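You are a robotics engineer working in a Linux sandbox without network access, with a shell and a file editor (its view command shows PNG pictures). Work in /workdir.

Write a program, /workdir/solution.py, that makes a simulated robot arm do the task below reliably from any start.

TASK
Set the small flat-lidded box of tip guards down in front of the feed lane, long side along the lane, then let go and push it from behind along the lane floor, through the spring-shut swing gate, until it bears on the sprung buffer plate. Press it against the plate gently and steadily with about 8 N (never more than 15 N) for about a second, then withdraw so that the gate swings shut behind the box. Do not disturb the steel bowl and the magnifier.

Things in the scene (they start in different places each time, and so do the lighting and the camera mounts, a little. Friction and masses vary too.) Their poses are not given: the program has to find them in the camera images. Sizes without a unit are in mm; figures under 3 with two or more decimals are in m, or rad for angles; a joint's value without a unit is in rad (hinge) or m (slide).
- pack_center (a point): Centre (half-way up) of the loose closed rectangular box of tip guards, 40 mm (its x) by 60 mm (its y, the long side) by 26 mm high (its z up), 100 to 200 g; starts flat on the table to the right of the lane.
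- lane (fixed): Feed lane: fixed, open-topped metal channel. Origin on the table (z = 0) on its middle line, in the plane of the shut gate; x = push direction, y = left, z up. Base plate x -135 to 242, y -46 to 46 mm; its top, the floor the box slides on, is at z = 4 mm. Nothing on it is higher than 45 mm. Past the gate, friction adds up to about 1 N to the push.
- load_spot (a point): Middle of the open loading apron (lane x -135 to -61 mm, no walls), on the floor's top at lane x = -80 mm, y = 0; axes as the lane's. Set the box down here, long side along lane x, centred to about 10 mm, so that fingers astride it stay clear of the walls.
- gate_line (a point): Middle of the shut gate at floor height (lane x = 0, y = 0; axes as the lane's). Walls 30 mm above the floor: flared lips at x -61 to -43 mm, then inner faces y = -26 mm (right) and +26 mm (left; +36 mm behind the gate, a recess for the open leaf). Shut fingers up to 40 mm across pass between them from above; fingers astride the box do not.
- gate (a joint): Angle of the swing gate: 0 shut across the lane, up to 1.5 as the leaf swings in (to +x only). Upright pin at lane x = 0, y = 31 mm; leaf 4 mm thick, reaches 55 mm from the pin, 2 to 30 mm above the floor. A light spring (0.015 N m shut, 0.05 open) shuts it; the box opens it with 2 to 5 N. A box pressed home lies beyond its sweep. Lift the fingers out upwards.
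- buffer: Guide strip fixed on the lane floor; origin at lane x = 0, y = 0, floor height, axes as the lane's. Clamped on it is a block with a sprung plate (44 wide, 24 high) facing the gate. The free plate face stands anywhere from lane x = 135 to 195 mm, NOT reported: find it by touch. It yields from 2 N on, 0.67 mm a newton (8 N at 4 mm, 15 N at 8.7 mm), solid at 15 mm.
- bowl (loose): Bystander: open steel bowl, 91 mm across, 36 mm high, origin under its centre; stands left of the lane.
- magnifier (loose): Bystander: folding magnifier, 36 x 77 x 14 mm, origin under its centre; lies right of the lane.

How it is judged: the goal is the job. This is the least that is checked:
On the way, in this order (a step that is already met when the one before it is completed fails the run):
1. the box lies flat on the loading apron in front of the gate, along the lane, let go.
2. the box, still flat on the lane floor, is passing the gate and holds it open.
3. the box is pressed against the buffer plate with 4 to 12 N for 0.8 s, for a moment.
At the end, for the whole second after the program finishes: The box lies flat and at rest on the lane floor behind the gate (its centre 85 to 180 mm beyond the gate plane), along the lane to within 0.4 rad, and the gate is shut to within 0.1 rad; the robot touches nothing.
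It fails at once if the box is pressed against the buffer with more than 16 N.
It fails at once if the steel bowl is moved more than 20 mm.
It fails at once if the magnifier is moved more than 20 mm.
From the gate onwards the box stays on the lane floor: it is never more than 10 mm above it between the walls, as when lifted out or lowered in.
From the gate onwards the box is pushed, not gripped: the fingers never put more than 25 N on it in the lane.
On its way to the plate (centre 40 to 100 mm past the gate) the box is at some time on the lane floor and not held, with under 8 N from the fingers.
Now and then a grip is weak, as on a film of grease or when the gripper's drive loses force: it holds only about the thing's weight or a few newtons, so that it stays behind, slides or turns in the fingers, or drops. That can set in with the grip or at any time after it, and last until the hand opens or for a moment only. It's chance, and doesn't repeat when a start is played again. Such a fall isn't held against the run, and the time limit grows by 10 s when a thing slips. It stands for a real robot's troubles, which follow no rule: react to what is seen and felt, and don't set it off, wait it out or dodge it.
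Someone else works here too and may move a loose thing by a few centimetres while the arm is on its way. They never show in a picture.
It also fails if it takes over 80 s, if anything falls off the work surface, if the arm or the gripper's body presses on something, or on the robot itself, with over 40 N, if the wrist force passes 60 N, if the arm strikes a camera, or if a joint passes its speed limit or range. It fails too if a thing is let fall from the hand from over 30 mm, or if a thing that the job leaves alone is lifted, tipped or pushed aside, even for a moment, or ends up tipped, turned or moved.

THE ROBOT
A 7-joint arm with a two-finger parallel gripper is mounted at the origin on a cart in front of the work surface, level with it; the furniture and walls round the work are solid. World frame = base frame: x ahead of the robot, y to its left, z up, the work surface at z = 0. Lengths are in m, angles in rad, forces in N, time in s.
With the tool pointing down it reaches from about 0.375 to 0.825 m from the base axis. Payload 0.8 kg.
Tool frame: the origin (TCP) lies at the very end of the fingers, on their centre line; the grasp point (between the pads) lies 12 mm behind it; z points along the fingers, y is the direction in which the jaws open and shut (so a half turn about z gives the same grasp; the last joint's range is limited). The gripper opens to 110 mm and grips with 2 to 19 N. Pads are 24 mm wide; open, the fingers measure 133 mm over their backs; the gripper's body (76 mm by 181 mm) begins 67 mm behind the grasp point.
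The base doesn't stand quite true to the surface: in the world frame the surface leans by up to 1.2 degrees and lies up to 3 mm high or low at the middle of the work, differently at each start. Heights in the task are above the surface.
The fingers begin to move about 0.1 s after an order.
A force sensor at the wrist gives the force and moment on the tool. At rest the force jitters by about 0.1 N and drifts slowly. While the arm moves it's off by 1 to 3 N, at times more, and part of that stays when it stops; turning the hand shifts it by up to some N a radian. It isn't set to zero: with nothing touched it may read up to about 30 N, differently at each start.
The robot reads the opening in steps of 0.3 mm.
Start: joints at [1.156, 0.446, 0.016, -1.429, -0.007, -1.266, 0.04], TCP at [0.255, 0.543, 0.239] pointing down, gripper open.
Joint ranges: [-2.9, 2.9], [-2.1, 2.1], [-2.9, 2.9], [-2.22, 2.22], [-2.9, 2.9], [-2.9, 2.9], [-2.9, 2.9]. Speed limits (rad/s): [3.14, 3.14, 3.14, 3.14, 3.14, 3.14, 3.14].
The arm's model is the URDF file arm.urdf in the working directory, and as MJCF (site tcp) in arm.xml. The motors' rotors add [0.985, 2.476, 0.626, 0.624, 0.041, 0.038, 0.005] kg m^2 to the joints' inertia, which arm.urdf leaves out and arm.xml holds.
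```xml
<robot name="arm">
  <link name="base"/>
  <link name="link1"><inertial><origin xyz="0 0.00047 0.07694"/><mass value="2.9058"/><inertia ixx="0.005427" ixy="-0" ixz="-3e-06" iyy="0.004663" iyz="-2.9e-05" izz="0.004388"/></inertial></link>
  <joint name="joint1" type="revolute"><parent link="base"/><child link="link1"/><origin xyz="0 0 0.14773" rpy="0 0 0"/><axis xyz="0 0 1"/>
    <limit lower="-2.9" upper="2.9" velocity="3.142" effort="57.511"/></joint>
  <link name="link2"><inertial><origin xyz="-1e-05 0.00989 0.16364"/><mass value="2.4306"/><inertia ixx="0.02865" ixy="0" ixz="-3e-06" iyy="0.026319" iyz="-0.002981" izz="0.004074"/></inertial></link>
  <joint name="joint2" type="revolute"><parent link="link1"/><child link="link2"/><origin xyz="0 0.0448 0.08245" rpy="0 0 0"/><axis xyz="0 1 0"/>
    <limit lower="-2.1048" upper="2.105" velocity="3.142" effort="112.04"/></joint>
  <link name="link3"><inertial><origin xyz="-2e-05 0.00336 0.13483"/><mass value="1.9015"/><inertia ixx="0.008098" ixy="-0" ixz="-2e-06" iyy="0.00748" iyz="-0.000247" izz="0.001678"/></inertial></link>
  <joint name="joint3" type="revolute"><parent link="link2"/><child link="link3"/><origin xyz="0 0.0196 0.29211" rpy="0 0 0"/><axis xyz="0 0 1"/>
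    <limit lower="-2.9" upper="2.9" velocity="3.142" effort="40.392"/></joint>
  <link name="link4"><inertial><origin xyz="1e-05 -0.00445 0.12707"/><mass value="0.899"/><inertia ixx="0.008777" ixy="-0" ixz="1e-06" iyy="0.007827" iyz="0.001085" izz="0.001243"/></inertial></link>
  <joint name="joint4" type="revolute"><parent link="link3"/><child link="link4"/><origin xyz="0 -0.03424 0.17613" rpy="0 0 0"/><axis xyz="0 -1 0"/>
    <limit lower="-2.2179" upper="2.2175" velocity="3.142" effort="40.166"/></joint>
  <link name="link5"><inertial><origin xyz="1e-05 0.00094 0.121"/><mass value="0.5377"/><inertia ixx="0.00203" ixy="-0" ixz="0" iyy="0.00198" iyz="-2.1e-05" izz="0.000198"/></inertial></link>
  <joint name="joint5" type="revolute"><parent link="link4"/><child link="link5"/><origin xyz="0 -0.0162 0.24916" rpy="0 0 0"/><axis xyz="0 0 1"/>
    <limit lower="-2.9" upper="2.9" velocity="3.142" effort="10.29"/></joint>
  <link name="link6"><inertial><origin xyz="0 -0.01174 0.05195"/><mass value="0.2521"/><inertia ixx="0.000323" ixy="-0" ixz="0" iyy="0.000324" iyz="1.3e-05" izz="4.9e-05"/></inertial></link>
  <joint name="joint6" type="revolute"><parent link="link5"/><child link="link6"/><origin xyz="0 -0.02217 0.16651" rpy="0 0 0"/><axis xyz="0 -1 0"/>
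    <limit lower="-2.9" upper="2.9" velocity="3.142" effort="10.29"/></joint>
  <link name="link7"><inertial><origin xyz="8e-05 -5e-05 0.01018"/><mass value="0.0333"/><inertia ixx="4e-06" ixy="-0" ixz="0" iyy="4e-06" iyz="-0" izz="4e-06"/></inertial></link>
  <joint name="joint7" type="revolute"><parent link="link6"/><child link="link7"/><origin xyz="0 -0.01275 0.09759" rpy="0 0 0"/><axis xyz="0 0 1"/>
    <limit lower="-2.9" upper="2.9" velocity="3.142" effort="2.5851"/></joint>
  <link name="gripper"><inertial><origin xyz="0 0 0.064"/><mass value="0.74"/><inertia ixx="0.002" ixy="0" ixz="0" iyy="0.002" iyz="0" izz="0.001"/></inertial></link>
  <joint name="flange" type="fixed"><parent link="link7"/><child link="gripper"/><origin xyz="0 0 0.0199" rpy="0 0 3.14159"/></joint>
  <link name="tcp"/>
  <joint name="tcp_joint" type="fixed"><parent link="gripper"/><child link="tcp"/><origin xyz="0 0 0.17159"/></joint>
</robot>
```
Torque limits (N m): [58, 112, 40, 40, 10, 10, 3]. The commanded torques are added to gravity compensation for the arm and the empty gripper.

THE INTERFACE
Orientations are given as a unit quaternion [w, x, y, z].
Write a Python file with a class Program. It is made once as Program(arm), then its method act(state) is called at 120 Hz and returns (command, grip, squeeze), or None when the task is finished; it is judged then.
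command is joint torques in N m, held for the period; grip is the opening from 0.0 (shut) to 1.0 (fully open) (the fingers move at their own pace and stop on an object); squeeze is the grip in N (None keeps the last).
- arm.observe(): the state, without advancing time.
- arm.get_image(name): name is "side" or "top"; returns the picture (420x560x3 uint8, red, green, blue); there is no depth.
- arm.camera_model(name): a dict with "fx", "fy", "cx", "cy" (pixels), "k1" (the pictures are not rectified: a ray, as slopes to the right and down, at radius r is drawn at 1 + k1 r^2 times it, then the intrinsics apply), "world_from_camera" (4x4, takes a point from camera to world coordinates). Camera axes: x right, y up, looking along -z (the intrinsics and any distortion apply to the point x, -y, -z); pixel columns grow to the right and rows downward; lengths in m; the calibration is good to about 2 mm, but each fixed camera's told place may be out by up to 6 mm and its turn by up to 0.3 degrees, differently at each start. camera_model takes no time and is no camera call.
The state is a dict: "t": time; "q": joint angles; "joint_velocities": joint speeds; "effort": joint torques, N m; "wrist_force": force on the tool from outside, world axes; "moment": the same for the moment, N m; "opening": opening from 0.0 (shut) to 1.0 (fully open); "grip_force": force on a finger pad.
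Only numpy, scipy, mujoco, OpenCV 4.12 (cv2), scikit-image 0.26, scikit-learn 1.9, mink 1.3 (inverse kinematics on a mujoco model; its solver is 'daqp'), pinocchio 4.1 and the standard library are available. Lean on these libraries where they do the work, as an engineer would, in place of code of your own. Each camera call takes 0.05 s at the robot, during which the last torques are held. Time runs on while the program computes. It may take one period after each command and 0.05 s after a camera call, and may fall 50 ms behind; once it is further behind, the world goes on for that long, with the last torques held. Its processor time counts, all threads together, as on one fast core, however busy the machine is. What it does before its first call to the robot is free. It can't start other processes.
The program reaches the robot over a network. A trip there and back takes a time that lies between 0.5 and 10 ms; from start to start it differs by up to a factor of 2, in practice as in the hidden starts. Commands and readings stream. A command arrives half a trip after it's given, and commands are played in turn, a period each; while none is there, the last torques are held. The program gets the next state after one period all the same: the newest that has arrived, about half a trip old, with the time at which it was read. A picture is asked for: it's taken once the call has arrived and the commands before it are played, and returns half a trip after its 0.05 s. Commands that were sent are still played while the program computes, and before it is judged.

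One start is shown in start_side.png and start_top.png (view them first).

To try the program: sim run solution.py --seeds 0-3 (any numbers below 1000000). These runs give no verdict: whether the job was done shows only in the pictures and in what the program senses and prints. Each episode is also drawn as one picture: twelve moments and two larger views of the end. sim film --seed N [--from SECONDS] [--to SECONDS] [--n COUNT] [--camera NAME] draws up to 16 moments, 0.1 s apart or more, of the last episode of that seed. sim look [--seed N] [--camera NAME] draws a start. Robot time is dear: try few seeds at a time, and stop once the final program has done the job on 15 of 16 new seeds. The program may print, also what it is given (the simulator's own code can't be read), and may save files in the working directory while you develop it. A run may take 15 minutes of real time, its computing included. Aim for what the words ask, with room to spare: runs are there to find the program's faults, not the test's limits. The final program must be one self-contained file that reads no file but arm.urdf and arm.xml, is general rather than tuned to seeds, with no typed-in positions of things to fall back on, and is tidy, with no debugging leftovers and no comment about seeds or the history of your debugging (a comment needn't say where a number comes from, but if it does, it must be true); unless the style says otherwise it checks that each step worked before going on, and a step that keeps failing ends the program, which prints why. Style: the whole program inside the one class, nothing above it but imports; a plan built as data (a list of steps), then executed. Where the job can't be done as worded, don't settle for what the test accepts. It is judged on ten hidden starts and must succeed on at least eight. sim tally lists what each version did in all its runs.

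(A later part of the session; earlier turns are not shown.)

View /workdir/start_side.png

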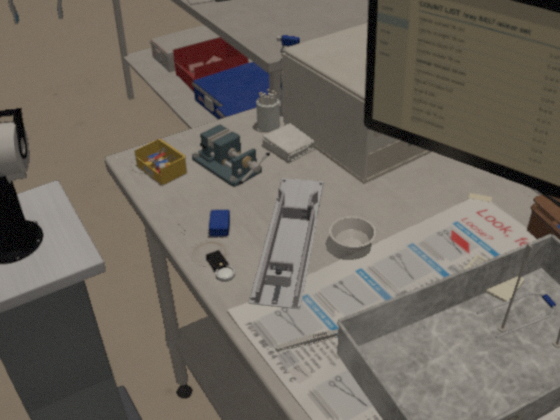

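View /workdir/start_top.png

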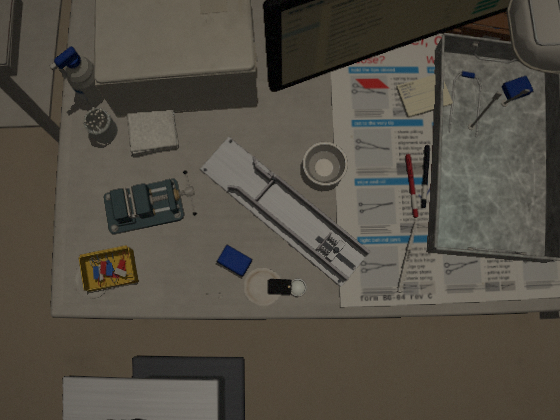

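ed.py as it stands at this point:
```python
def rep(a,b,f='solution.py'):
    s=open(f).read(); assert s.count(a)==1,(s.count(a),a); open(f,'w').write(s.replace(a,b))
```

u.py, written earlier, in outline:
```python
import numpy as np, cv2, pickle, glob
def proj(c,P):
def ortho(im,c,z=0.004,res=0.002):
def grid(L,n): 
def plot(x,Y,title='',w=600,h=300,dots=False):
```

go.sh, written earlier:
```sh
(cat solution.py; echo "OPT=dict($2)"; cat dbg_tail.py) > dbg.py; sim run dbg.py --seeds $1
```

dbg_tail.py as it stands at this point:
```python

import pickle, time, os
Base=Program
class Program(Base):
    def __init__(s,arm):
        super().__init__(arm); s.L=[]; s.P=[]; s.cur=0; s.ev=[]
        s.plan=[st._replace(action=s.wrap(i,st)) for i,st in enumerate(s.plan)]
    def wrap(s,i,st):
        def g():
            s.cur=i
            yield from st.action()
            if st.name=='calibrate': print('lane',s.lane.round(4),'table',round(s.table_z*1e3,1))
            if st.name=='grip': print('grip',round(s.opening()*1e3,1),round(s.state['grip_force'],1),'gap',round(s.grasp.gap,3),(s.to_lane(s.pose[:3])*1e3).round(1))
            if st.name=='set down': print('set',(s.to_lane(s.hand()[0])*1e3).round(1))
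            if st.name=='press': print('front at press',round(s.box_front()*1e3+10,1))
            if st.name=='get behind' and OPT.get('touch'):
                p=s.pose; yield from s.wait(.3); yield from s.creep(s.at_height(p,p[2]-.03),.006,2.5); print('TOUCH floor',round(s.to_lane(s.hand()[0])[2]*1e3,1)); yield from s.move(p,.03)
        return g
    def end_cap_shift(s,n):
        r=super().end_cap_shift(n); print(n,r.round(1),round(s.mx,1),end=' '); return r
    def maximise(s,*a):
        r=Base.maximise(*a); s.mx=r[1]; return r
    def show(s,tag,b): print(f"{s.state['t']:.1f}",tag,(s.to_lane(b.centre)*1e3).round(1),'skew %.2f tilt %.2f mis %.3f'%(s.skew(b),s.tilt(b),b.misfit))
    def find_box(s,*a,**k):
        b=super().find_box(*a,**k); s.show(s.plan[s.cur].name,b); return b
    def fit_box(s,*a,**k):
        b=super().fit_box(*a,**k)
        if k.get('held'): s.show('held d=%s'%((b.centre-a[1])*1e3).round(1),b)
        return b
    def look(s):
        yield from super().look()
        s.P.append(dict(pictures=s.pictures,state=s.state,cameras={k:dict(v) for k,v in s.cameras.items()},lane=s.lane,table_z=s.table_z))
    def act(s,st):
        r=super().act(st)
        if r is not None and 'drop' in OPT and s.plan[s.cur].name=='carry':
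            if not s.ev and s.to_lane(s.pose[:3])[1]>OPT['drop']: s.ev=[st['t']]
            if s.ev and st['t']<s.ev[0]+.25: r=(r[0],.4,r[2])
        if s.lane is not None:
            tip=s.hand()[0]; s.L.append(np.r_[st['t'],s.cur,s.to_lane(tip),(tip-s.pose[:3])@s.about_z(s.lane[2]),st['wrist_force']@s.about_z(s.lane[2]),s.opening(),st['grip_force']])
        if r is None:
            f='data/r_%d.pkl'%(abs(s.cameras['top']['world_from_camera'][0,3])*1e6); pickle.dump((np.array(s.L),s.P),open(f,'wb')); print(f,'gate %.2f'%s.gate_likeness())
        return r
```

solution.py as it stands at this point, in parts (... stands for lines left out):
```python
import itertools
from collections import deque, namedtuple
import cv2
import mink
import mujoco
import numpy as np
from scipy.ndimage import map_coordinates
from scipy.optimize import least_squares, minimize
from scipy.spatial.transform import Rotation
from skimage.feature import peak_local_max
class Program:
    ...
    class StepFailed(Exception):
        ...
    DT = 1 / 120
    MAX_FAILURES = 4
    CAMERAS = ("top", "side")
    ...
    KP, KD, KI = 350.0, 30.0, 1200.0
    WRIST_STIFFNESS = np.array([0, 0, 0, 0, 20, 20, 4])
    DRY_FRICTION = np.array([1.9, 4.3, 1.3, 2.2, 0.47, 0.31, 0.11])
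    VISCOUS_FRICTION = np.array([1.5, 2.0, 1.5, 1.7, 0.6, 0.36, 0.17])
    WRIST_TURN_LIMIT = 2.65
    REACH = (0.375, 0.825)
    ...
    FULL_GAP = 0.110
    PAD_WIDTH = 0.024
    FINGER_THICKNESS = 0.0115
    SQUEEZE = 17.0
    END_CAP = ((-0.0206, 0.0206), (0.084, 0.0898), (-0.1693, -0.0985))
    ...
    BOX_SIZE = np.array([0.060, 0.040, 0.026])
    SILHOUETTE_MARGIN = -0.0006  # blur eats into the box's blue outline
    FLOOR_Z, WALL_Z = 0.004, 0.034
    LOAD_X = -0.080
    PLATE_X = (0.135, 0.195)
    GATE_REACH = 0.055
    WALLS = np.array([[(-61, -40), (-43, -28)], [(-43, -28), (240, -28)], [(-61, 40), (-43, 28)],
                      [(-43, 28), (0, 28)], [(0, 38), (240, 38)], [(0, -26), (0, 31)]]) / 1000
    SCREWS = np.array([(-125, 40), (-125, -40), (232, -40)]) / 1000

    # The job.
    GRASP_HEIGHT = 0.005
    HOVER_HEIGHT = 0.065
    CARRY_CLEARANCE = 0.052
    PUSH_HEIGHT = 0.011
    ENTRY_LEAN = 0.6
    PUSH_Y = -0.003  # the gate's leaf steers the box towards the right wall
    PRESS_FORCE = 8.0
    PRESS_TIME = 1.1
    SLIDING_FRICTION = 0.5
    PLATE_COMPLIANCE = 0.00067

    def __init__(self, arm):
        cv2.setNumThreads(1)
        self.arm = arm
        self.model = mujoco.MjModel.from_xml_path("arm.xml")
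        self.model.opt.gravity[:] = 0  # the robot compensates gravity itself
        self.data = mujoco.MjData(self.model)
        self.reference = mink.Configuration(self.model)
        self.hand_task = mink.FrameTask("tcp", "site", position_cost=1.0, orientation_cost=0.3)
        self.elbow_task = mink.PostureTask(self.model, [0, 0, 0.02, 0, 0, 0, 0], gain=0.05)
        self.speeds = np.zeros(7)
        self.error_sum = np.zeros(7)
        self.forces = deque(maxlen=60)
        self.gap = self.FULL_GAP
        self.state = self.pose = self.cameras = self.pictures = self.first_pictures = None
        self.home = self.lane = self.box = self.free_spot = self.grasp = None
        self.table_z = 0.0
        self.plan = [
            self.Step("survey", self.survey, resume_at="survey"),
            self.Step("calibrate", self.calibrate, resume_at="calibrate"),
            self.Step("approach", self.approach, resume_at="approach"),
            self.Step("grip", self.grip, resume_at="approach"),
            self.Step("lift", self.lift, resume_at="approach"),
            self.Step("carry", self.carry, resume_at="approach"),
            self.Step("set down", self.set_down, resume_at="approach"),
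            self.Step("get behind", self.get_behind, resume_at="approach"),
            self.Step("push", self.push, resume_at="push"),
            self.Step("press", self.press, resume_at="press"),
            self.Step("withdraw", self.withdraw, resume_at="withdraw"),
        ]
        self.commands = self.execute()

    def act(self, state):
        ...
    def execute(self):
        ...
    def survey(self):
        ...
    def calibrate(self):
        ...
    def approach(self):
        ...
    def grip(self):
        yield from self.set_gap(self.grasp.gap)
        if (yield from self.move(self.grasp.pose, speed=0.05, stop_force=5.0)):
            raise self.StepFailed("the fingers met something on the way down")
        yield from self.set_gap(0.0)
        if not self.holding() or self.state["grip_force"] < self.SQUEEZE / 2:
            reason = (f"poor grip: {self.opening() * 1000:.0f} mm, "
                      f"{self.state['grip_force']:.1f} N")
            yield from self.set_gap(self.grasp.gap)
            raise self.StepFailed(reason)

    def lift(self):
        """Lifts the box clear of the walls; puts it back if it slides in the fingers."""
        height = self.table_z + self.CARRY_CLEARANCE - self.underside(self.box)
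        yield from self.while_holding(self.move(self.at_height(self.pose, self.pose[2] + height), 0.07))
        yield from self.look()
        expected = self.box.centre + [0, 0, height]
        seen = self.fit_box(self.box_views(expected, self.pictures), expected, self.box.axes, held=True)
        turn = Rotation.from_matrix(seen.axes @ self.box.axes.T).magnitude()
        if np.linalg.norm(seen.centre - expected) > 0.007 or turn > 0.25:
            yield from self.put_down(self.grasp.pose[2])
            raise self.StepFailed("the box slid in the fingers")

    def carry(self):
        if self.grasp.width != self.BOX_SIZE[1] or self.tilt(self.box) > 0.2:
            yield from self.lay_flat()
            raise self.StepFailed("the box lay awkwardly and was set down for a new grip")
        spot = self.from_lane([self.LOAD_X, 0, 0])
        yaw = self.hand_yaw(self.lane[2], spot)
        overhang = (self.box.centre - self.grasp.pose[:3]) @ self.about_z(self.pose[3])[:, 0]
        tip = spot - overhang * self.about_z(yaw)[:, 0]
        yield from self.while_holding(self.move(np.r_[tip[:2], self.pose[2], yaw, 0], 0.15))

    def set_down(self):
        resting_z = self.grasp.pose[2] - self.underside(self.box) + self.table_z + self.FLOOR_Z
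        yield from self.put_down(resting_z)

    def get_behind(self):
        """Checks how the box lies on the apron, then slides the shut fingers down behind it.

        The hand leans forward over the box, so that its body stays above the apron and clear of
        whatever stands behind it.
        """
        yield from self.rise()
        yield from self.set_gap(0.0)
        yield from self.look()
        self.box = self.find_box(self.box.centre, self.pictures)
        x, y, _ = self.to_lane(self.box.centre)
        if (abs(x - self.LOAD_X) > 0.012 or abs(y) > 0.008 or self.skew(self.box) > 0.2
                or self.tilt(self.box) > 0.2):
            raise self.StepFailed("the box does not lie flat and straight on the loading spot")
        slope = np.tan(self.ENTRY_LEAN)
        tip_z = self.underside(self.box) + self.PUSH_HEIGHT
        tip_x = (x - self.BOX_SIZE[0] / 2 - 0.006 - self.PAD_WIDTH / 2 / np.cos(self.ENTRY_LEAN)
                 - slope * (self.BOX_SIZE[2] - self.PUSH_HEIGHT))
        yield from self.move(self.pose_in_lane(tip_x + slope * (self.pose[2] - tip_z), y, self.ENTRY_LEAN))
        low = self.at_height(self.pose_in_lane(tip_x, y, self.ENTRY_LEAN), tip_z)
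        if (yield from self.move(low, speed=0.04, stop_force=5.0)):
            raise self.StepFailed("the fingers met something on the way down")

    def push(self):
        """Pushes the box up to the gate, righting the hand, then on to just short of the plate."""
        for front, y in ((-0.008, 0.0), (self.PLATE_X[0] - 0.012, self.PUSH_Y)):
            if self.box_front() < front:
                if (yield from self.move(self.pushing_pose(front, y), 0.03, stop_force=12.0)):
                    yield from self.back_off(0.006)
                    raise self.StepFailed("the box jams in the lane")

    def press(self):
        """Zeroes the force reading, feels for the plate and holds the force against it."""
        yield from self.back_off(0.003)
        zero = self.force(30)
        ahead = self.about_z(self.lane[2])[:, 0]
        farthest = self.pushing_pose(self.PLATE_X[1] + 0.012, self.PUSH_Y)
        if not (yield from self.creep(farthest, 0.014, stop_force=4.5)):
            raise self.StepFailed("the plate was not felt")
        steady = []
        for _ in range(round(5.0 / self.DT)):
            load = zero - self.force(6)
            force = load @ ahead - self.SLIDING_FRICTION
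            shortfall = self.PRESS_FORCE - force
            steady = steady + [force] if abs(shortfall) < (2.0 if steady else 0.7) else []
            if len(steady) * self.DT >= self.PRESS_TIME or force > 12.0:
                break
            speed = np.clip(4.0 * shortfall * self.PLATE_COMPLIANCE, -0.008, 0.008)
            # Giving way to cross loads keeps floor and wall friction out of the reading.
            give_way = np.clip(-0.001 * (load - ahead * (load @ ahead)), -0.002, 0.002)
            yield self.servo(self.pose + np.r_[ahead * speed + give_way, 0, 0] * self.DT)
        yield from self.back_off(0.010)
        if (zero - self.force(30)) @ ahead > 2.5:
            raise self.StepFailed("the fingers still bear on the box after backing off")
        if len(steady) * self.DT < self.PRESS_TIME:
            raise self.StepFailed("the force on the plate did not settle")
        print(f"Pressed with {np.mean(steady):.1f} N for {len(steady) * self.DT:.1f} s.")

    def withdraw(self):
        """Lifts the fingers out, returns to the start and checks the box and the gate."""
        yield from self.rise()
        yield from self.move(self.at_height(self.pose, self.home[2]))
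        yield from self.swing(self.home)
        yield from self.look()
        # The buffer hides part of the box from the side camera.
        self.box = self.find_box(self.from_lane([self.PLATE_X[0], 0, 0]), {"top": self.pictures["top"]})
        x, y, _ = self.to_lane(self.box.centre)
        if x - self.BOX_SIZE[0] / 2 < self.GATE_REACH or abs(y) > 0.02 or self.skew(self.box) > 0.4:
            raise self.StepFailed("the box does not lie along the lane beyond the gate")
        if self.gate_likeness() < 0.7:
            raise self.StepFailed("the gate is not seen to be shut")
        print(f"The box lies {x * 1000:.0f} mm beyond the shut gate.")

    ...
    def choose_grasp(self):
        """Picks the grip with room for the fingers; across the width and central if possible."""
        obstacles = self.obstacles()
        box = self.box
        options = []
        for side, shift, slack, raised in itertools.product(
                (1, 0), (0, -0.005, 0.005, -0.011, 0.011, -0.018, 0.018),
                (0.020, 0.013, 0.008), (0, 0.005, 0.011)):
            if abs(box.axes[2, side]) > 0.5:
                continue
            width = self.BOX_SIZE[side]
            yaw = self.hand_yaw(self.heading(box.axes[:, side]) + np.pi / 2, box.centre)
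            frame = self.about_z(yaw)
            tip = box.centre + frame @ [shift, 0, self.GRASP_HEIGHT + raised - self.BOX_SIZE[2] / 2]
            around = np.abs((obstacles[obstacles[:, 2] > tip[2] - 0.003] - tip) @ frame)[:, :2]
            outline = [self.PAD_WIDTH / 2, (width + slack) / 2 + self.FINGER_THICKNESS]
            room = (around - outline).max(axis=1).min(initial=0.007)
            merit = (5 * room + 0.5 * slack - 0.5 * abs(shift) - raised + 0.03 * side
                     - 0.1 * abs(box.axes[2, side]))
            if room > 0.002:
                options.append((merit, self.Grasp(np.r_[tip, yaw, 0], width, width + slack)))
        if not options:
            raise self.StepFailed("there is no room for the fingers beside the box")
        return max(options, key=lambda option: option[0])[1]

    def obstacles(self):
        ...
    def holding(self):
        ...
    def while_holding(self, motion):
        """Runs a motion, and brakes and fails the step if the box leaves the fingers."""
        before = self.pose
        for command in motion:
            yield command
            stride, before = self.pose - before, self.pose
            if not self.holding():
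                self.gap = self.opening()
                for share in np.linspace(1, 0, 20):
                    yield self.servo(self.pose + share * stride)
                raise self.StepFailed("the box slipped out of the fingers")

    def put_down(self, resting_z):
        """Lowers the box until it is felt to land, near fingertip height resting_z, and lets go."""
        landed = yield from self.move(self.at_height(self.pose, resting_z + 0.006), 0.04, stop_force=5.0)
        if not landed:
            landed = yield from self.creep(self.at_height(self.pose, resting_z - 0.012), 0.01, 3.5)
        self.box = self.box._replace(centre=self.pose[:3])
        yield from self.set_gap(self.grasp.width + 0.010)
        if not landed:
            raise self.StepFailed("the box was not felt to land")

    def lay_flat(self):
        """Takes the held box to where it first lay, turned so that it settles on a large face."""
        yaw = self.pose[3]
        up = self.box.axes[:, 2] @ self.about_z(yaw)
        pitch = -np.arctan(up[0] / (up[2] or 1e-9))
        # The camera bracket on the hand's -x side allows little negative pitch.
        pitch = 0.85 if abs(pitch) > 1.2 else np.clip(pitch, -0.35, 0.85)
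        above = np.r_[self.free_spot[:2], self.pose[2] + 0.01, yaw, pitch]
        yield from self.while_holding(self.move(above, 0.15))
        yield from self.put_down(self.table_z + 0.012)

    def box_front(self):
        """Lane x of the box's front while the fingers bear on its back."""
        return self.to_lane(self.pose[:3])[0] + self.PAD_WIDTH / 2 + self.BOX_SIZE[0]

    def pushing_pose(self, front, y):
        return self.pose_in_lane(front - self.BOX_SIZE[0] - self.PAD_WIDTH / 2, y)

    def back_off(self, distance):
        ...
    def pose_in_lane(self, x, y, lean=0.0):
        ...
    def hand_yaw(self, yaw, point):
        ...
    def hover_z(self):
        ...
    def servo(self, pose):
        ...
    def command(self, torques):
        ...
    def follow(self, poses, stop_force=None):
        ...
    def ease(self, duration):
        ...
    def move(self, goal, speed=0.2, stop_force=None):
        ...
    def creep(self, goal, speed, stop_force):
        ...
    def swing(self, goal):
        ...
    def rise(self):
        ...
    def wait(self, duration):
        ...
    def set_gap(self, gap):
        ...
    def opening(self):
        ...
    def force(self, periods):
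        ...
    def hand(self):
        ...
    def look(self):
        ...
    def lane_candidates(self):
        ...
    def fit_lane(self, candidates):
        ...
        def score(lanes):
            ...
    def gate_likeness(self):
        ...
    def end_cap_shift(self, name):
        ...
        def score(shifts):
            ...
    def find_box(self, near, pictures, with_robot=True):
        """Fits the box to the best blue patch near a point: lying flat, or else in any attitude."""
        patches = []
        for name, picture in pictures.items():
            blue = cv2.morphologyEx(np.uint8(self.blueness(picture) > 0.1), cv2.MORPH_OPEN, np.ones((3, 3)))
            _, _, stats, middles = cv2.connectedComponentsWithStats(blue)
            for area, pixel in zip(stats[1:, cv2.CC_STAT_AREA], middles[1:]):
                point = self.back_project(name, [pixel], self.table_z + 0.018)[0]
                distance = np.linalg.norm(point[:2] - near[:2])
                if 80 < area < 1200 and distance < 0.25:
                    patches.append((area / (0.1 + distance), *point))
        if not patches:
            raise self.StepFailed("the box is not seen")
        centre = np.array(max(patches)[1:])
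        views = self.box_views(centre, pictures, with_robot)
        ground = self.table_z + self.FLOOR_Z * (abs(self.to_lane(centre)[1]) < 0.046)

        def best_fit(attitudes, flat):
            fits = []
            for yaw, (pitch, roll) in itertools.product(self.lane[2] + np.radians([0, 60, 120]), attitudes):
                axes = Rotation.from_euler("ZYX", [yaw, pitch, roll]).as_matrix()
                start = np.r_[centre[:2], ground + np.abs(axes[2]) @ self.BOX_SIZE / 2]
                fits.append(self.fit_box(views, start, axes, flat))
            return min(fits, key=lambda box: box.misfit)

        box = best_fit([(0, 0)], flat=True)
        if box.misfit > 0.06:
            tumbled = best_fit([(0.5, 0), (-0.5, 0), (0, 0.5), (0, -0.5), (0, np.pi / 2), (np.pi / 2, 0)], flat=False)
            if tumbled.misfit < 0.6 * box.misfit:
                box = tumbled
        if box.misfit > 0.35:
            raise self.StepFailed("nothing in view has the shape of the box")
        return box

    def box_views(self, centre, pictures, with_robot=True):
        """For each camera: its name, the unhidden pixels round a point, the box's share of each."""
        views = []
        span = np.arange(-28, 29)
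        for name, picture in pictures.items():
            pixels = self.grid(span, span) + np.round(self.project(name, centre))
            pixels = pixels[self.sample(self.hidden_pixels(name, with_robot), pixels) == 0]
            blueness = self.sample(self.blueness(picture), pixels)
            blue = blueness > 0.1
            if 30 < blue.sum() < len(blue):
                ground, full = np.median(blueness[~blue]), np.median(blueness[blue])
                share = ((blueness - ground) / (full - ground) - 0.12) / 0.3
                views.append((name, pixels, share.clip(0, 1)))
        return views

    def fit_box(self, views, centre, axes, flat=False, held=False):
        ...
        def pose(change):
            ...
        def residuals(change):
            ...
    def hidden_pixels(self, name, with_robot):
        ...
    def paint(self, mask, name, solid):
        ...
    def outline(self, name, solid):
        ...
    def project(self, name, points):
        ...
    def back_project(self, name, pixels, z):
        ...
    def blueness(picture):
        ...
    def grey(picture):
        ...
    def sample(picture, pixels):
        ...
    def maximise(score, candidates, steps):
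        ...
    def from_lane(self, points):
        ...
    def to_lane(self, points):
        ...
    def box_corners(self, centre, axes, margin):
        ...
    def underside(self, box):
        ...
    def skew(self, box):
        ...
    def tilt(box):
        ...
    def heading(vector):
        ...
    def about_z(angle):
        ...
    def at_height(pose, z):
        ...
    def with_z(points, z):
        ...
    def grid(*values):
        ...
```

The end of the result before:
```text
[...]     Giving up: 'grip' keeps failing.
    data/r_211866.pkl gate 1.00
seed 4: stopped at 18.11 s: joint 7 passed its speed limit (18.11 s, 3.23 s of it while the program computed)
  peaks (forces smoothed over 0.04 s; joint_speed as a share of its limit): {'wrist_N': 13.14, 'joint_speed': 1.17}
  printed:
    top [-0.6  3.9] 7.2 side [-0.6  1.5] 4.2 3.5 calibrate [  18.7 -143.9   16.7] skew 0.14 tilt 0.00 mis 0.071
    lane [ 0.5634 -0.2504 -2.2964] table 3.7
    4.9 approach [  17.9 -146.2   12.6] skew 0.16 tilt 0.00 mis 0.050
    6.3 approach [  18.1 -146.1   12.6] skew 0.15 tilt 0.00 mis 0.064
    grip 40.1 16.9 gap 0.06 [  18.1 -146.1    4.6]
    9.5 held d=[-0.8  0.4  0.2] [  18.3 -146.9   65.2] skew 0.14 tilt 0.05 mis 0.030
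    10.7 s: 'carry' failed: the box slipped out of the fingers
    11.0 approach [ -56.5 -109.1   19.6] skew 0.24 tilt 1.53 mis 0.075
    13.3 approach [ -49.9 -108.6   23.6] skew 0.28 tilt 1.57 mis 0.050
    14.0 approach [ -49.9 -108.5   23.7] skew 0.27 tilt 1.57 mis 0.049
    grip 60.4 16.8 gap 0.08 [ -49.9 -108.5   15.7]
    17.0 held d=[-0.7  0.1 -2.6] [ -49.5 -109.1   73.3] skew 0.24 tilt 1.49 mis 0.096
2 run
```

```bash
cd /workdir; cat >> ed.py <<'E'
def between(a,b,new):
    s=open('solution.py').read(); rep(s[s.index(a):s.index(b)],new)
E
python - <<'E'
from ed import *
between("    def press","    def withdraw",'''    def press(self):
        """Feels for the plate, holds the force against it and backs clear of the box."""
        ahead = self.about_z(self.lane[2])[:, 0]
        farthest = self.pushing_pose(self.PLATE_X[1] + 0.012, self.PUSH_Y)
        if not (yield from self.creep(farthest, 0.014, stop_force=4.5)):
            raise self.StepFailed("the plate was not felt")
        # The reading just before the contact holds both the sensor's offset and the friction.
        zero = np.median(list(self.forces)[-135:-45], axis=0)
        touched_at = self.hand()[0]
        steady = []
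        for _ in range(round(5.0 / self.DT)):
            load = zero - self.force(6)
            force = load @ ahead
            shortfall = self.PRESS_FORCE - force
            steady = steady + [force] if abs(shortfall) < (2.0 if steady else 0.7) else []
            if len(steady) * self.DT >= self.PRESS_TIME or force > 12.0:
                break
            speed = np.clip(4.0 * shortfall * self.PLATE_COMPLIANCE, -0.008, 0.008)
            # Giving way to cross loads keeps them from adding floor and wall friction.
            give_way = np.clip(-0.001 * (load - ahead * force), -0.002, 0.002)
            yield self.servo(self.pose + np.r_[ahead * speed + give_way, 0, 0] * self.DT)
        travel = (self.hand()[0] - touched_at) @ ahead
        yield from self.back_off(0.010)
        if len(steady) * self.DT < self.PRESS_TIME:
            raise self.StepFailed("the force on the plate did not settle")
        if travel < self.PLATE_COMPLIANCE:
            raise self.StepFailed("what stops the box does not yield like the plate")
        print(f"Pressed with {np.mean(steady):.1f} N for {len(steady) * self.DT:.1f} s.")
        if (zero - self.force(30)) @ ahead > 1.5:  # rising now would tip the box
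            yield from self.back_off(0.004)

''')
rep("    SLIDING_FRICTION = 0.5\n","")
rep("deque(maxlen=60)","deque(maxlen=135)")
rep("CARRY_CLEARANCE = 0.052\n","CARRY_CLEARANCE = 0.047\n    CARRY_SPEED = 0.055\n")
rep("self.pose[2], yaw, 0], 0.15))","self.pose[2], yaw, 0], self.CARRY_SPEED))")
between("    def lay_flat","    def box_front",'''    def lay_flat(self):
        """Takes the held box back to where it first lay; if on edge, tips it over there."""
        yaw = self.pose[3]
        pitch = 0.0
        if abs(self.box.axes[:, 2] @ self.about_z(yaw)[:, 0]) > 0.75:
            # Leaning away from the base would straighten the wrist into its singularity.
            pitch = -0.8 if np.cos(yaw - self.heading(self.free_spot)) > 0.15 else 0.8
        above = np.r_[self.free_spot[:2], self.pose[2], yaw, 0]
        yield from self.while_holding(self.move(above, self.CARRY_SPEED))
        yield from self.while_holding(self.move(np.r_[above[:4], pitch]))
        yield from self.put_down(self.table_z + 0.012)

''')
rep("                (1, 0), (0, -0.005","                range(3), (0, -0.005")
rep("""            merit = (5 * room + 0.5 * slack - 0.5 * abs(shift) - raised + 0.03 * side
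                     - 0.1 * abs(box.axes[2, side]))
            if room > 0.002:
                options.append((merit, self.Grasp(np.r_[tip, yaw, 0], width, width + slack)))
""","""            setbacks = sum(grasp.width == width and np.linalg.norm(grasp.pose[:2] - tip[:2]) < 0.008
                           for grasp in self.blocked_grasps)
            merit = ((0.02, 0.05, 0.0)[side] + 5 * room + 0.5 * slack - 0.5 * abs(shift) - raised
                     - 0.1 * abs(box.axes[2, side]) - 0.04 * setbacks)
            if room > 0.002:
                options.append((merit, self.Grasp(np.r_[tip, yaw, 0], width, width + slack)))
""")
rep("""stop_force=5.0)):
            raise self.StepFailed("the fingers met something on the way down")
        yield from self.set_gap(0.0)""","""stop_force=5.0)):
            self.blocked_grasps.append(self.grasp)
            raise self.StepFailed("the fingers met something on the way down")
        yield from self.set_gap(0.0)""")
rep("        self.table_z = 0.0\n","        self.table_z = 0.0\n        self.blocked_grasps = []\n")
rep("if box.misfit > 0.06:","if box.misfit > 0.08:")
rep("if tumbled.misfit < 0.6 * box.misfit:","if tumbled.misfit < 0.6 * box.misfit and self.tilt(tumbled) > 0.2:")
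E
sh go.sh 3-4 drop=-.1 | grep -v drawn; sh go.sh 5-6 drop=-.055 | grep -v drawn; sh go.sh 7-8 drop=-.025 | grep -v drawn
```

```text
seed 3: ran (39.78 s, 1.11 s of it while the program computed)
  peaks (forces smoothed over 0.04 s; joint_speed as a share of its limit): {'wrist_N': 9.29, 'joint_speed': 0.56}
  printed:
    top [ 2.6 -0.6] 6.5 side [1.6 1.1] 5.8 3.6 calibrate [ -22.6 -139.7   10. ] skew 0.12 tilt 0.00 mis 0.039
    lane [ 0.5087 -0.2653 -2.117 ] table -3.0
    4.4 approach [ -21.1 -138.7   12.5] skew 0.14 tilt 0.00 mis 0.072
    5.7 approach [ -22.7 -138.6   12.2] skew 0.08 tilt 0.00 mis 0.049
    grip 40.1 16.8 gap 0.06 [ -22.7 -138.6    4.2]
    8.5 held d=[ 0.1 -0.3 -0.8] [ -22.5 -138.4   59.2] skew 0.08 tilt 0.05 mis 0.008
    10.2 s: 'carry' failed: the box slipped out of the fingers
    10.6 approach [-66.3 -81.4  12.6] skew 0.05 tilt 0.00 mis 0.052
    11.2 approach [-66.4 -81.8  12.4] skew 0.10 tilt 0.00 mis 0.041
    grip 40.1 16.9 gap 0.06 [-77.3 -82.9   9.4]
    14.0 held d=[-1.3 -0.5 -1.2] [-65.3 -82.6  58.8] skew 0.09 tilt 0.06 mis 0.018
    set [-91.3   0.3  15.2]
    18.9 get behind [-80.   -0.1  17.4] skew 0.00 tilt 0.00 mis 0.031
    Pressed with 8.0 N for 1.1 s.
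    front at press 157.8
    38.4 withdraw [122.3  -5.2  17.1] skew 0.01 tilt 0.00 mis 0.013
    The box lies 122 mm beyond the shut gate.
    Done.
    data/r_211866.pkl gate 1.00
seed 4: ran (43.8 s, 0.94 s of it while the program computed)
  peaks (forces smoothed over 0.04 s; joint_speed as a share of its limit): {'wrist_N': 9.1, 'joint_speed': 0.55}
  printed:
    top [-0.6  3.9] 7.2 side [-0.5  1.5] 4.2 3.5 calibrate [  18.7 -144.    16.7] skew 0.14 tilt 0.00 mis 0.073
    lane [ 0.5634 -0.2504 -2.2964] table 3.7
    4.2 approach [  17.8 -146.3   12.5] skew 0.16 tilt 0.00 mis 0.055
    5.6 approach [  18.1 -146.1   12.6] skew 0.15 tilt 0.00 mis 0.065
    grip 40.1 16.9 gap 0.06 [  18.1 -146.1    4.6]
    8.3 held d=[-0.5  0.   0.1] [  18.4 -146.5   60.1] skew 0.05 tilt 0.10 mis 0.014
    10.3 s: 'carry' failed: the box slipped out of the fingers
    10.7 approach [-32.8 -91.7  13. ] skew 0.09 tilt 0.00 mis 0.062
    11.3 approach [-33.4 -92.8  12.7] skew 0.08 tilt 0.00 mis 0.064
    grip 40.1 16.9 gap 0.053 [-33.4 -92.8   4.7]
    14.4 held d=[-0.5 -0.5 -1.4] [-32.7 -92.8  58.6] skew 0.03 tilt 0.12 mis 0.040
    set [-80.2   0.2   8. ]
    19.9 get behind [-78.6  -0.2  16.3] skew 0.00 tilt 0.00 mis 0.057
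    Pressed with 8.2 N for 1.1 s.
    front at press 198.8
    42.4 withdraw [162.8  -6.7  17. ] skew 0.00 tilt 0.00 mis 0.012
    The box lies 163 mm beyond the shut gate.
    Done.
    data/r_254757.pkl gate 1.00
2 run
seed 5: ran (41.07 s, 1.12 s of it while the program computed)
  peaks (forces smoothed over 0.04 s; joint_speed as a share of its limit): {'wrist_N': 9.12, 'joint_speed': 0.54}
  printed:
    top [0.2 0.7] 7.2 side [-1.6 -1.6] 6.1 3.6 calibrate [ -23.9 -129.    13.4] skew 0.18 tilt 0.00 mis 0.037
    lane [ 0.509  -0.246  -2.0183] table 0.4
    4.3 approach [ -24.3 -129.4   13.1] skew 0.18 tilt 0.00 mis 0.053
    5.6 approach [ -24.6 -129.6   12.8] skew 0.18 tilt 0.00 mis 0.055
    grip 40.1 17.0 gap 0.06 [ -24.6 -129.6    4.8]
    8.4 held d=[-0.1 -0.3 -1. ] [ -24.3 -129.6   59. ] skew 0.14 tilt 0.06 mis 0.014
    set [-79.7  -0.2  52. ]
    12.9 get behind [-67.2   2.2  15.7] skew 0.09 tilt 0.00 mis 0.025
    12.9 s: 'get behind' failed: the box does not lie flat and straight on the loading spot
    13.1 approach [-67.2   2.2  15.7] skew 0.09 tilt 0.00 mis 0.026
    13.7 approach [-67.1   2.1  15.7] skew 0.09 tilt 0.00 mis 0.028
    grip 40.1 17.0 gap 0.06 [-85.1   0.4   7.7]
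    16.3 held d=[ 0.2 -0.6 -1.1] [-66.7   2.5  58.9] skew 0.03 tilt 0.09 mis 0.015
    set [-98.2   0.5  10.1]
    19.9 get behind [-80.2   1.2  17.2] skew 0.00 tilt 0.00 mis 0.042
    Pressed with 8.1 N for 1.1 s.
    front at press 161.3
    39.7 withdraw [125.6  -5.1  17. ] skew 0.00 tilt 0.00 mis 0.013
    The box lies 126 mm beyond the shut gate.
    Done.
    data/r_214136.pkl gate 1.00
seed 6: ran (33.61 s, 0.75 s of it while the program computed)
  peaks (forces smoothed over 0.04 s; joint_speed as a share of its limit): {'wrist_N': 9.03, 'joint_speed': 0.53}
  printed:
    top [ 0.8 -0.3] 5.1 side [ 1.1 -2.7] 6.2 3.4 calibrate [  48.3 -131.6   15.9] skew 0.29 tilt 0.00 mis 0.037
    lane [ 0.538  -0.2594 -2.1839] table 2.9
    4.0 approach [  48.4 -131.6   13.9] skew 0.29 tilt 0.00 mis 0.033
    5.3 approach [  46.1 -132.    12.5] skew 0.28 tilt 0.00 mis 0.043
    grip 40.1 16.9 gap 0.06 [  46.1 -132.     4.5]
    8.0 held d=[ 0.2 -0.4 -0.1] [  46.3 -131.6   59.9] skew 0.24 tilt 0.09 mis 0.011
    set [-80.4   0.5  21.2]
    13.8 get behind [-73.4   0.9  14.7] skew 0.01 tilt 0.00 mis 0.030
    Pressed with 8.2 N for 1.1 s.
    front at press 143.7
    32.2 withdraw [107.8  -5.9  17. ] skew 0.01 tilt 0.00 mis 0.010
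    The box lies 108 mm beyond the shut gate.
    Done.
    data/r_240724.pkl gate 1.00
2 run
seed 7: ran (42.16 s, 1.15 s of it while the program computed)
  peaks (forces smoothed over 0.04 s; joint_speed as a share of its limit): {'wrist_N': 8.87, 'joint_speed': 0.53}
  printed:
    top [-0.2 -0.5] 6.9 side [-2.5 -0.7] 3.8 3.6 calibrate [  -5.2 -121.    15.3] skew 0.85 tilt 0.00 mis 0.041
    lane [ 0.5441 -0.2254 -2.2407] table 2.3
    4.4 approach [  -7.3 -121.9   12.3] skew 0.82 tilt 0.00 mis 0.051
    5.4 approach [  -5.3 -121.1   13. ] skew 0.83 tilt 0.00 mis 0.049
    grip 40.1 16.9 gap 0.06 [  -5.3 -121.1    5. ]
    8.1 held d=[-0.4  0.2 -0.1] [  -5.2 -121.6   59.9] skew 0.87 tilt 0.06 mis 0.017
    10.6 s: 'carry' failed: the box slipped out of the fingers
    10.9 approach [-88.3  -2.4  16.7] skew 0.32 tilt 0.00 mis 0.017
    11.6 approach [-88.1  -2.4  17. ] skew 0.32 tilt 0.00 mis 0.017
    grip 40.1 16.9 gap 0.06 [-92.9  -4.    9. ]
    14.1 held d=[-0.4 -0.8 -1.8] [-87.3  -2.3  58.2] skew 0.31 tilt 0.05 mis 0.014
    set [-85.2   0.1   9.3]
    18.1 get behind [-79.1   0.4  17.3] skew 0.01 tilt 0.00 mis 0.022
    Pressed with 8.1 N for 1.1 s.
    front at press 202.3
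    40.8 withdraw [166.   -6.5  17. ] skew 0.00 tilt 0.00 mis 0.010
    The box lies 166 mm beyond the shut gate.
    Done.
    data/r_225969.pkl gate 1.00
seed 8: ran (40.43 s, 2.23 s of it while the program computed)
  peaks (forces smoothed over 0.04 s; joint_speed as a share of its limit): {'wrist_N': 9.02, 'joint_speed': 0.53}
  printed:
    top [ 1.6 -0. ] 6.9 side [2.7 2. ] 4.1 3.6 calibrate [  38.6 -141.9   12.7] skew 0.33 tilt 0.00 mis 0.035
    lane [ 0.5241 -0.2202 -2.044 ] table -0.3
    4.4 approach [  38.8 -141.8   12.4] skew 0.34 tilt 0.00 mis 0.035
    5.4 approach [  38.3 -142.4   12.6] skew 0.34 tilt 0.00 mis 0.026
    grip 40.1 16.9 gap 0.06 [  38.3 -142.4    4.6]
    8.1 held d=[-0.1 -0.3 -1.5] [  38.7 -142.4   58.5] skew 0.30 tilt 0.09 mis 0.023
    11.2 s: 'carry' failed: the box slipped out of the fingers
    11.6 approach [-85.    3.8  15.3] skew 0.09 tilt 0.00 mis 0.095
    12.4 approach [-85.1   3.9  14.9] skew 0.11 tilt 0.00 mis 0.112
    grip 39.8 17.0 gap 0.06 [-85.1   3.9  11.9]
    15.4 held d=[-0.5 -0.3 -0. ] [-84.6   3.5  60. ] skew 0.11 tilt 0.04 mis 0.055
    set [-80.1   0.2  12.5]
    19.4 get behind [-79.3  -0.   15.3] skew 0.00 tilt 0.00 mis 0.088
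    Pressed with 8.0 N for 1.1 s.
    front at press 156.3
    39.0 withdraw [120.1  -5.4  17. ] skew 0.00 tilt 0.00 mis 0.010
    The box lies 120 mm beyond the shut gate.
    Done.
    data/r_221852.pkl gate 1.00
2 run
```

```bash
cd /workdir; cat > off3.py <<'E'
from u import *
from solution import Program
M=[]
for f in sorted(glob.glob('data/r_*.pkl')):
    L,P=pickle.load(open(f,'rb')); o=[]
    for k,near in ((3,[0,-.13,0]),(-2,[-.08,0,0])):
        p=Program(None); p.__dict__.update(P[k]); b=p.find_box(p.from_lane(near),p.pictures); o+=[*(p.to_lane(b.centre)*1e3),b.misfit*100]
    M.append(o)
np.set_printoptions(suppress=True); print(np.round(M,1))
E
python - <<'E'
from ed import *
rep("np.median(blueness[~blue])","np.percentile(blueness[~blue], 80)")
rep("- 0.12) / 0.3","- 0.08) / 0.3")
rep("> 0.007 or turn > 0.25:","> 0.007 or turn > 0.25 or seen.misfit > 0.25:")
between("    def set_down","    def get_behind",'''    def set_down(self):
        """Lowers the box onto the apron; one that lands too high is taken back, not dropped."""
        resting_z = self.grasp.pose[2] - self.underside(self.box) + self.table_z + self.FLOOR_Z
        yield from self.lower(resting_z)
        if self.pose[2] > resting_z + 0.018 and self.holding():
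            yield from self.while_holding(self.move(self.at_height(self.pose, self.pose[2] + 0.04), 0.05))
            yield from self.put_back(pitch=0.0)
            raise self.StepFailed("the box had shifted in the fingers and landed too high")
        yield from self.release()

''')
between("    def put_down","    def box_front",'''    def lower(self, resting_z):
        """Lowers the box until it is felt to land, near fingertip height resting_z."""
        near, past = (self.at_height(self.pose, resting_z + offset) for offset in (0.006, -0.012))
        if not ((yield from self.while_holding(self.move(near, 0.04, stop_force=5.0)))
                or (yield from self.while_holding(self.creep(past, 0.01, stop_force=3.5)))):
            yield from self.release()
            raise self.StepFailed("the box was not felt to land")

    def release(self):
        self.box = self.box._replace(centre=self.pose[:3])
        yield from self.set_gap(self.grasp.width + 0.010)

    def put_back(self, pitch):
        """Sets the held box down where it first lay, with the hand pitched as given."""
        above = np.r_[self.free_spot[:2], self.pose[2:4]]
        yield from self.while_holding(self.move(np.r_[above, 0], self.CARRY_SPEED))
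        yield from self.while_holding(self.move(np.r_[above, pitch]))
        yield from self.lower(self.table_z + 0.010)
        yield from self.release()

    def toppling_pitch(self):
        """The hand pitch that tips the held box onto a large face; 0 if that is not called for."""
        yaw = self.pose[3]
        if abs(self.box.axes[:, 2] @ self.about_z(yaw)[:, 0]) < 0.75:
            return 0.0
        # Leaning away from the base would straighten the wrist into its singularity.
        return -0.8 if np.cos(yaw - self.heading(self.free_spot)) > 0.15 else 0.8

''')
rep("yield from self.lay_flat()","yield from self.put_back(self.toppling_pitch())")
rep("            yield from self.put_down(self.grasp.pose[2])\n","            yield from self.lower(self.grasp.pose[2])\n            yield from self.release()\n")
rep("""        for command in motion:
            yield command
            stride""","""        while True:
            try:
                command = next(motion)
            except StopIteration as end:
                return end.value
            yield command
            stride""")
rep("""        if r is not None and 'drop'""","""        if OPT.get('fast'): s.CARRY_SPEED=Base.CARRY_SPEED if s.ev else .16
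        if r is not None and 'drop'""",'dbg_tail.py')
rep("s.ev[0]+.25","s.ev[0]+OPT.get('dur',.25)",'dbg_tail.py')
E
python off3.py; sh go.sh 3-4 drop=-.1,fast=1 | grep -v drawn; sh go.sh 5 drop=-.055 | grep -v drawn;  sh go.sh 9-11 drop=-.06,dur=.6 | grep -v drawn
```

```text
[[ -22.6 -138.6   12.3    4.7  -79.8   -0.1   17.5    3.1]
 [   7.6 -126.7   12.5    4.2  -79.9    0.4   15.6    3.3]
 [ -24.5 -129.6   12.9    4.5  -80.3    1.2   17.2    4.2]
 [  16.7 -126.3   12.3    2.9  -79.3   -0.2   17.1    2.4]
 [  38.5 -142.5   12.6    2.2  -79.7    0.1   15.3    5.3]
 [  13.2 -150.4   12.4    4.   -80.4    0.2   18.2    2.1]
 [  -5.1 -121.1   13.1    4.4  -79.1    0.4   17.4    2.4]
 [  44.8 -144.3   12.5    3.5  -79.7    0.8   15.3    4.5]
 [ -12.4 -143.2   13.3    3.8  -81.1    1.2   17.7    2. ]
 [  23.8 -119.5   12.7    3.8  -79.6    0.4   14.9    4.8]
 [  12.9 -115.5   12.4    3.   -79.6   -0.4   15.8    2.8]
 [  16.9 -145.4   12.4    4.3  -77.3   -0.2   16.6    2.8]
 [ -33.  -151.4   12.5    3.3  -78.     0.8   15.6    3.3]
 [  46.2 -132.    12.6    3.6  -73.8    1.    14.6    3.1]
 [   8.5 -126.    12.5    2.9  -79.9    0.2   15.     7.9]
 [  18.2 -146.    12.7    6.5  -78.6   -0.3   16.5    6.4]
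 [  -8.  -142.5   12.6    3.4  -76.9   -0.1   15.6    6.5]]
seed 3: ran (37.63 s, 0.97 s of it while the program computed)
  peaks (forces smoothed over 0.04 s; joint_speed as a share of its limit): {'wrist_N': 24.74, 'joint_speed': 0.56}
  printed:
    top [ 2.6 -0.5] 6.5 side [1.6 1.2] 5.8 3.6 calibrate [ -22.6 -139.7   10.1] skew 0.12 tilt 0.00 mis 0.034
    lane [ 0.5088 -0.2654 -2.117 ] table -2.9
    4.3 approach [ -21.1 -138.8   12.6] skew 0.15 tilt 0.00 mis 0.066
    5.5 approach [ -22.6 -138.7   12.4] skew 0.07 tilt 0.00 mis 0.044
    grip 40.5 16.8 gap 0.06 [ -22.6 -138.7    4.4]
    8.3 held d=[ 0.3 -0.5 -1. ] [ -22.3 -138.2   59. ] skew 0.07 tilt 0.06 mis 0.009
    9.4 s: 'carry' failed: the box slipped out of the fingers
    9.8 approach [-77.1  13.9  17.7] skew 0.24 tilt 0.00 mis 0.027
    10.5 approach [-77.3  14.   17.7] skew 0.24 tilt 0.00 mis 0.024
    grip 40.1 16.9 gap 0.06 [-88.   16.6   9.7]
    13.0 held d=[-1.5  0.5 -2.7] [-77.   12.5  57.3] skew 0.21 tilt 0.09 mis 0.014
    set [-91.1   0.3  10.2]
    16.8 get behind [-79.8   0.3  17.5] skew 0.02 tilt 0.00 mis 0.028
    Pressed with 7.8 N for 1.1 s.
    front at press 157.4
    36.2 withdraw [122.2  -4.8  17.1] skew 0.00 tilt 0.00 mis 0.014
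    The box lies 122 mm beyond the shut gate.
    Done.
    data/r_211866.pkl gate 1.00
seed 4: ran (45.5 s, 0.99 s of it while the program computed)
  peaks (forces smoothed over 0.04 s; joint_speed as a share of its limit): {'wrist_N': 9.35, 'joint_speed': 0.56}
  printed:
    top [-0.6  3.9] 7.1 side [-0.6  1.5] 4.2 3.5 calibrate [  18.7 -143.9   16.9] skew 0.14 tilt 0.00 mis 0.067
    lane [ 0.5634 -0.2504 -2.2964] table 3.9
    4.2 approach [  18.1 -146.1   12.6] skew 0.15 tilt 0.00 mis 0.052
    5.7 approach [  18.1 -146.    12.6] skew 0.15 tilt 0.00 mis 0.063
    grip 40.1 16.9 gap 0.06 [  18.1 -146.     4.6]
    8.1 s: 'lift' failed: the box slipped out of the fingers
    8.6 approach [  18.9 -148.2   12.7] skew 0.17 tilt 0.00 mis 0.059
    8.9 approach [  18.9 -148.2   12.6] skew 0.17 tilt 0.00 mis 0.062
    grip 40.1 17.0 gap 0.06 [  18.9 -148.2    4.6]
    11.6 held d=[-0.6  0.2  0.1] [  19.1 -148.8   60.1] skew 0.11 tilt 0.06 mis 0.014
    12.8 s: 'carry' failed: the box slipped out of the fingers
    13.2 approach [-63.7 -74.8  14.2] skew 0.70 tilt 0.00 mis 0.058
    14.2 approach [-64.1 -75.9  14.9] skew 0.63 tilt 0.00 mis 0.054
    grip 40.5 16.6 gap 0.06 [-55.2 -82.4  11.9]
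    16.8 held d=[-1.3  0.9 -0.1] [-63.9 -77.5  59.9] skew 0.60 tilt 0.02 mis 0.063
    set [-69.3   0.1  15.5]
    21.7 get behind [-79.6   0.4  17.2] skew 0.02 tilt 0.00 mis 0.040
    Pressed with 8.2 N for 1.1 s.
    front at press 198.4
    44.1 withdraw [162.9  -6.7  17. ] skew 0.00 tilt 0.00 mis 0.012
    The box lies 163 mm beyond the shut gate.
    Done.
    data/r_254757.pkl gate 1.00
2 run
seed 5: ran (40.53 s, 0.99 s of it while the program computed)
  peaks (forces smoothed over 0.04 s; joint_speed as a share of its limit): {'wrist_N': 27.75, 'joint_speed': 0.55}
  printed:
    top [0.2 0.7] 7.2 side [-1.5 -1.7] 6.2 3.6 calibrate [ -23.9 -129.1   13.3] skew 0.18 tilt 0.00 mis 0.032
    lane [ 0.5089 -0.246  -2.0183] table 0.3
    4.3 approach [ -24.1 -129.4   13. ] skew 0.18 tilt 0.00 mis 0.043
    5.5 approach [ -24.4 -129.8   12.8] skew 0.19 tilt 0.00 mis 0.043
    grip 40.1 17.0 gap 0.06 [ -24.4 -129.8    4.8]
    8.2 held d=[-0.1 -0.2 -1.3] [ -24.1 -129.8   58.7] skew 0.15 tilt 0.04 mis 0.020
    11.6 s: 'set down' failed: the box slipped out of the fingers
    12.1 approach [-112.     0.4   16.7] skew 0.04 tilt 0.00 mis 0.033
    12.7 approach [-110.8    0.5   17.4] skew 0.07 tilt 0.00 mis 0.051
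    grip 40.1 17.0 gap 0.06 [-110.8    0.5    9.4]
    15.3 held d=[-0.  -0.6 -1.7] [-110.2    0.8   58.3] skew 0.04 tilt 0.06 mis 0.019
    set [-80.3   0.2   9.3]
    19.3 get behind [-79.7   0.7  17.2] skew 0.02 tilt 0.00 mis 0.049
    Pressed with 8.1 N for 1.1 s.
    front at press 161.5
    39.1 withdraw [125.6  -5.   17. ] skew 0.00 tilt 0.00 mis 0.013
    The box lies 126 mm beyond the shut gate.
    Done.
    data/r_214136.pkl gate 1.00
1 run
seed 9: ran (40.62 s, 3.94 s of it while the program computed)
  peaks (forces smoothed over 0.04 s; joint_speed as a share of its limit): {'wrist_N': 3.02, 'joint_speed': 0.53}
  printed:
    top [-0.9 -3.9] 6.6 side [-3.9  0.3] 4.3 3.5 calibrate [  26.3 -118.7   14.7] skew 0.97 tilt 0.00 mis 0.045
    lane [ 0.5565 -0.2634 -2.0461] table 1.7
    4.2 approach [  26.5 -118.5   13.2] skew 0.97 tilt 0.00 mis 0.036
    5.2 approach [  24.2 -118.6   12.3] skew 0.97 tilt 0.00 mis 0.051
    grip 40.1 17.0 gap 0.06 [  24.2 -118.6    4.3]
    7.9 held d=[-0.2  0.2 -0.6] [  24.1 -118.8   59.4] skew 0.97 tilt 0.02 mis 0.026
    10.5 s: 'carry' failed: the box slipped out of the fingers
    10.8 approach [-26.5 -87.9  19.2] skew 0.17 tilt 1.57 mis 0.033
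    13.5 approach [-21.6 -88.   23.2] skew 0.17 tilt 1.55 mis 0.022
    14.2 approach [-21.6 -88.   23.2] skew 0.17 tilt 1.55 mis 0.020
    grip 60.1 17.0 gap 0.08 [-21.6 -88.   15.2]
    17.2 held d=[0. 0. 0.] [-21.6 -88.   70.3] skew 0.17 tilt 1.55 mis 1.000
    19.4 s: 'lift' failed: the box slid in the fingers
    20.0 approach [-15.5 -88.7  23.3] skew 0.15 tilt 1.55 mis 0.021
    20.7 approach [-15.7 -88.7  23.3] skew 0.16 tilt 1.55 mis 0.021
    grip 60.1 17.0 gap 0.08 [-15.7 -88.7  15.3]
    23.7 held d=[0. 0. 0.] [-15.7 -88.7  70.4] skew 0.16 tilt 1.55 mis 1.000
    25.9 s: 'lift' failed: the box slid in the fingers
    26.5 approach [ -8.4 -89.3  24. ] skew 0.15 tilt 1.54 mis 0.024
    27.2 approach [ -8.7 -89.2  23.8] skew 0.15 tilt 1.54 mis 0.024
    grip 60.1 17.0 gap 0.08 [ -8.7 -89.2  15.8]
    30.2 held d=[0. 0. 0.] [ -8.7 -89.2  71. ] skew 0.15 tilt 1.54 mis 1.000
    32.4 s: 'lift' failed: the box slid in the fingers
    33.0 approach [ -2.6 -90.3  23.7] skew 0.14 tilt 1.55 mis 0.020
    33.7 approach [ -2.3 -90.3  23.7] skew 0.14 tilt 1.55 mis 0.020
    grip 60.1 17.0 gap 0.08 [ -2.3 -90.3  15.7]
    36.6 held d=[0. 0. 0.] [ -2.3 -90.3  70.9] skew 0.14 tilt 1.55 mis 1.000
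    38.8 s: 'lift' failed: the box slid in the fingers
    Giving up: 'lift' keeps failing.
    data/r_229375.pkl gate 1.00
seed 10: stopped at 23.91 s: joint 7 passed its speed limit (23.91 s, 4.05 s of it while the program computed)
  peaks (forces smoothed over 0.04 s; joint_speed as a share of its limit): {'wrist_N': 38.52, 'joint_speed': 1.8}
  printed:
    top [-0.8  0.3] 5.8 side [-2.9 -2.9] 3.8 3.6 calibrate [  11.3 -154.    15. ] skew 0.88 tilt 0.00 mis 0.035
    lane [ 0.5636 -0.2667 -2.2713] table 2.0
    4.4 approach [   9.6 -154.7   12.3] skew 0.83 tilt 0.00 mis 0.046
    5.5 approach [  11.8 -154.2   13.7] skew 0.87 tilt 0.00 mis 0.039
    grip 40.1 17.0 gap 0.06 [  11.8 -154.2    5.7]
    8.2 held d=[ 0.1 -0.4 -1.6] [  12.1 -153.9   58.4] skew 0.85 tilt 0.05 mis 0.012
    11.2 s: 'carry' failed: the box slipped out of the fingers
    11.5 approach [-64.9   5.   24.7] skew 0.37 tilt 1.55 mis 0.018
    13.6 approach [-63.1   4.6  26.2] skew 0.32 tilt 1.55 mis 0.008
    14.8 s: 'grip' failed: the fingers met something on the way down
    15.3 approach [-44.5   6.9  40. ] skew 0.62 tilt 1.35 mis 0.007
    16.2 approach [-48.    7.6  32.1] skew 0.41 tilt 1.53 mis 0.007
    18.7 approach [-64.8   5.1  24.2] skew 0.37 tilt 1.54 mis 0.027
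    19.6 approach [-65.5   4.7  24.6] skew 0.35 tilt 1.56 mis 0.013
    20.3 s: 'grip' failed: the fingers met something on the way down
    20.6 approach [-65.6   4.9  24.2] skew 0.35 tilt 1.55 mis 0.013
    21.4 approach [-64.7   4.7  25.9] skew 0.35 tilt 1.56 mis 0.012
    22.4 s: 'grip' failed: the fingers met something on the way down
    22.7 approach [-64.7   4.7  26.1] skew 0.35 tilt 1.55 mis 0.012
seed 11: ran (42.04 s, 0.92 s of it while the program computed)
  peaks (forces smoothed over 0.04 s; joint_speed as a share of its limit): {'wrist_N': 9.19, 'joint_speed': 0.58}
  printed:
    top [0.4 4.3] 6.6 side [-0.1 -3.1] 3.5 3.6 calibrate [ -17.9 -118.     9.6] skew 0.08 tilt 0.00 mis 0.038
    lane [ 0.5129 -0.2495 -2.3092] table -3.4
    4.3 approach [ -16.2 -118.5   12.6] skew 0.11 tilt 0.00 mis 0.030
    5.8 approach [ -18.1 -118.8   11.5] skew 0.11 tilt 0.00 mis 0.032
    grip 40.5 16.8 gap 0.06 [ -18.1 -118.8    3.5]
    8.5 held d=[-0.5  0.2 -0.3] [ -17.9 -119.3   59.7] skew 0.06 tilt 0.03 mis 0.011
    10.8 s: 'carry' failed: the box slipped out of the fingers
    11.2 approach [-72.4   3.   15.7] skew 0.67 tilt 0.00 mis 0.023
    12.2 approach [-72.5   2.5  15.7] skew 0.66 tilt 0.00 mis 0.025
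    grip 40.1 17.0 gap 0.048 [-72.5   2.5   7.7]
    14.8 held d=[-0.8  1.   0.1] [-72.7   1.2  60.1] skew 0.68 tilt 0.07 mis 0.019
    set [-80.2   0.1   8.4]
    19.3 get behind [-81.   -0.1  16.3] skew 0.04 tilt 0.00 mis 0.025
    Pressed with 8.1 N for 1.1 s.
    front at press 181.9
    40.6 withdraw [144.8  -5.4  17.1] skew 0.01 tilt 0.00 mis 0.012
    The box lies 145 mm beyond the shut gate.
    Done.
    data/r_204283.pkl gate 1.00
3 run
```

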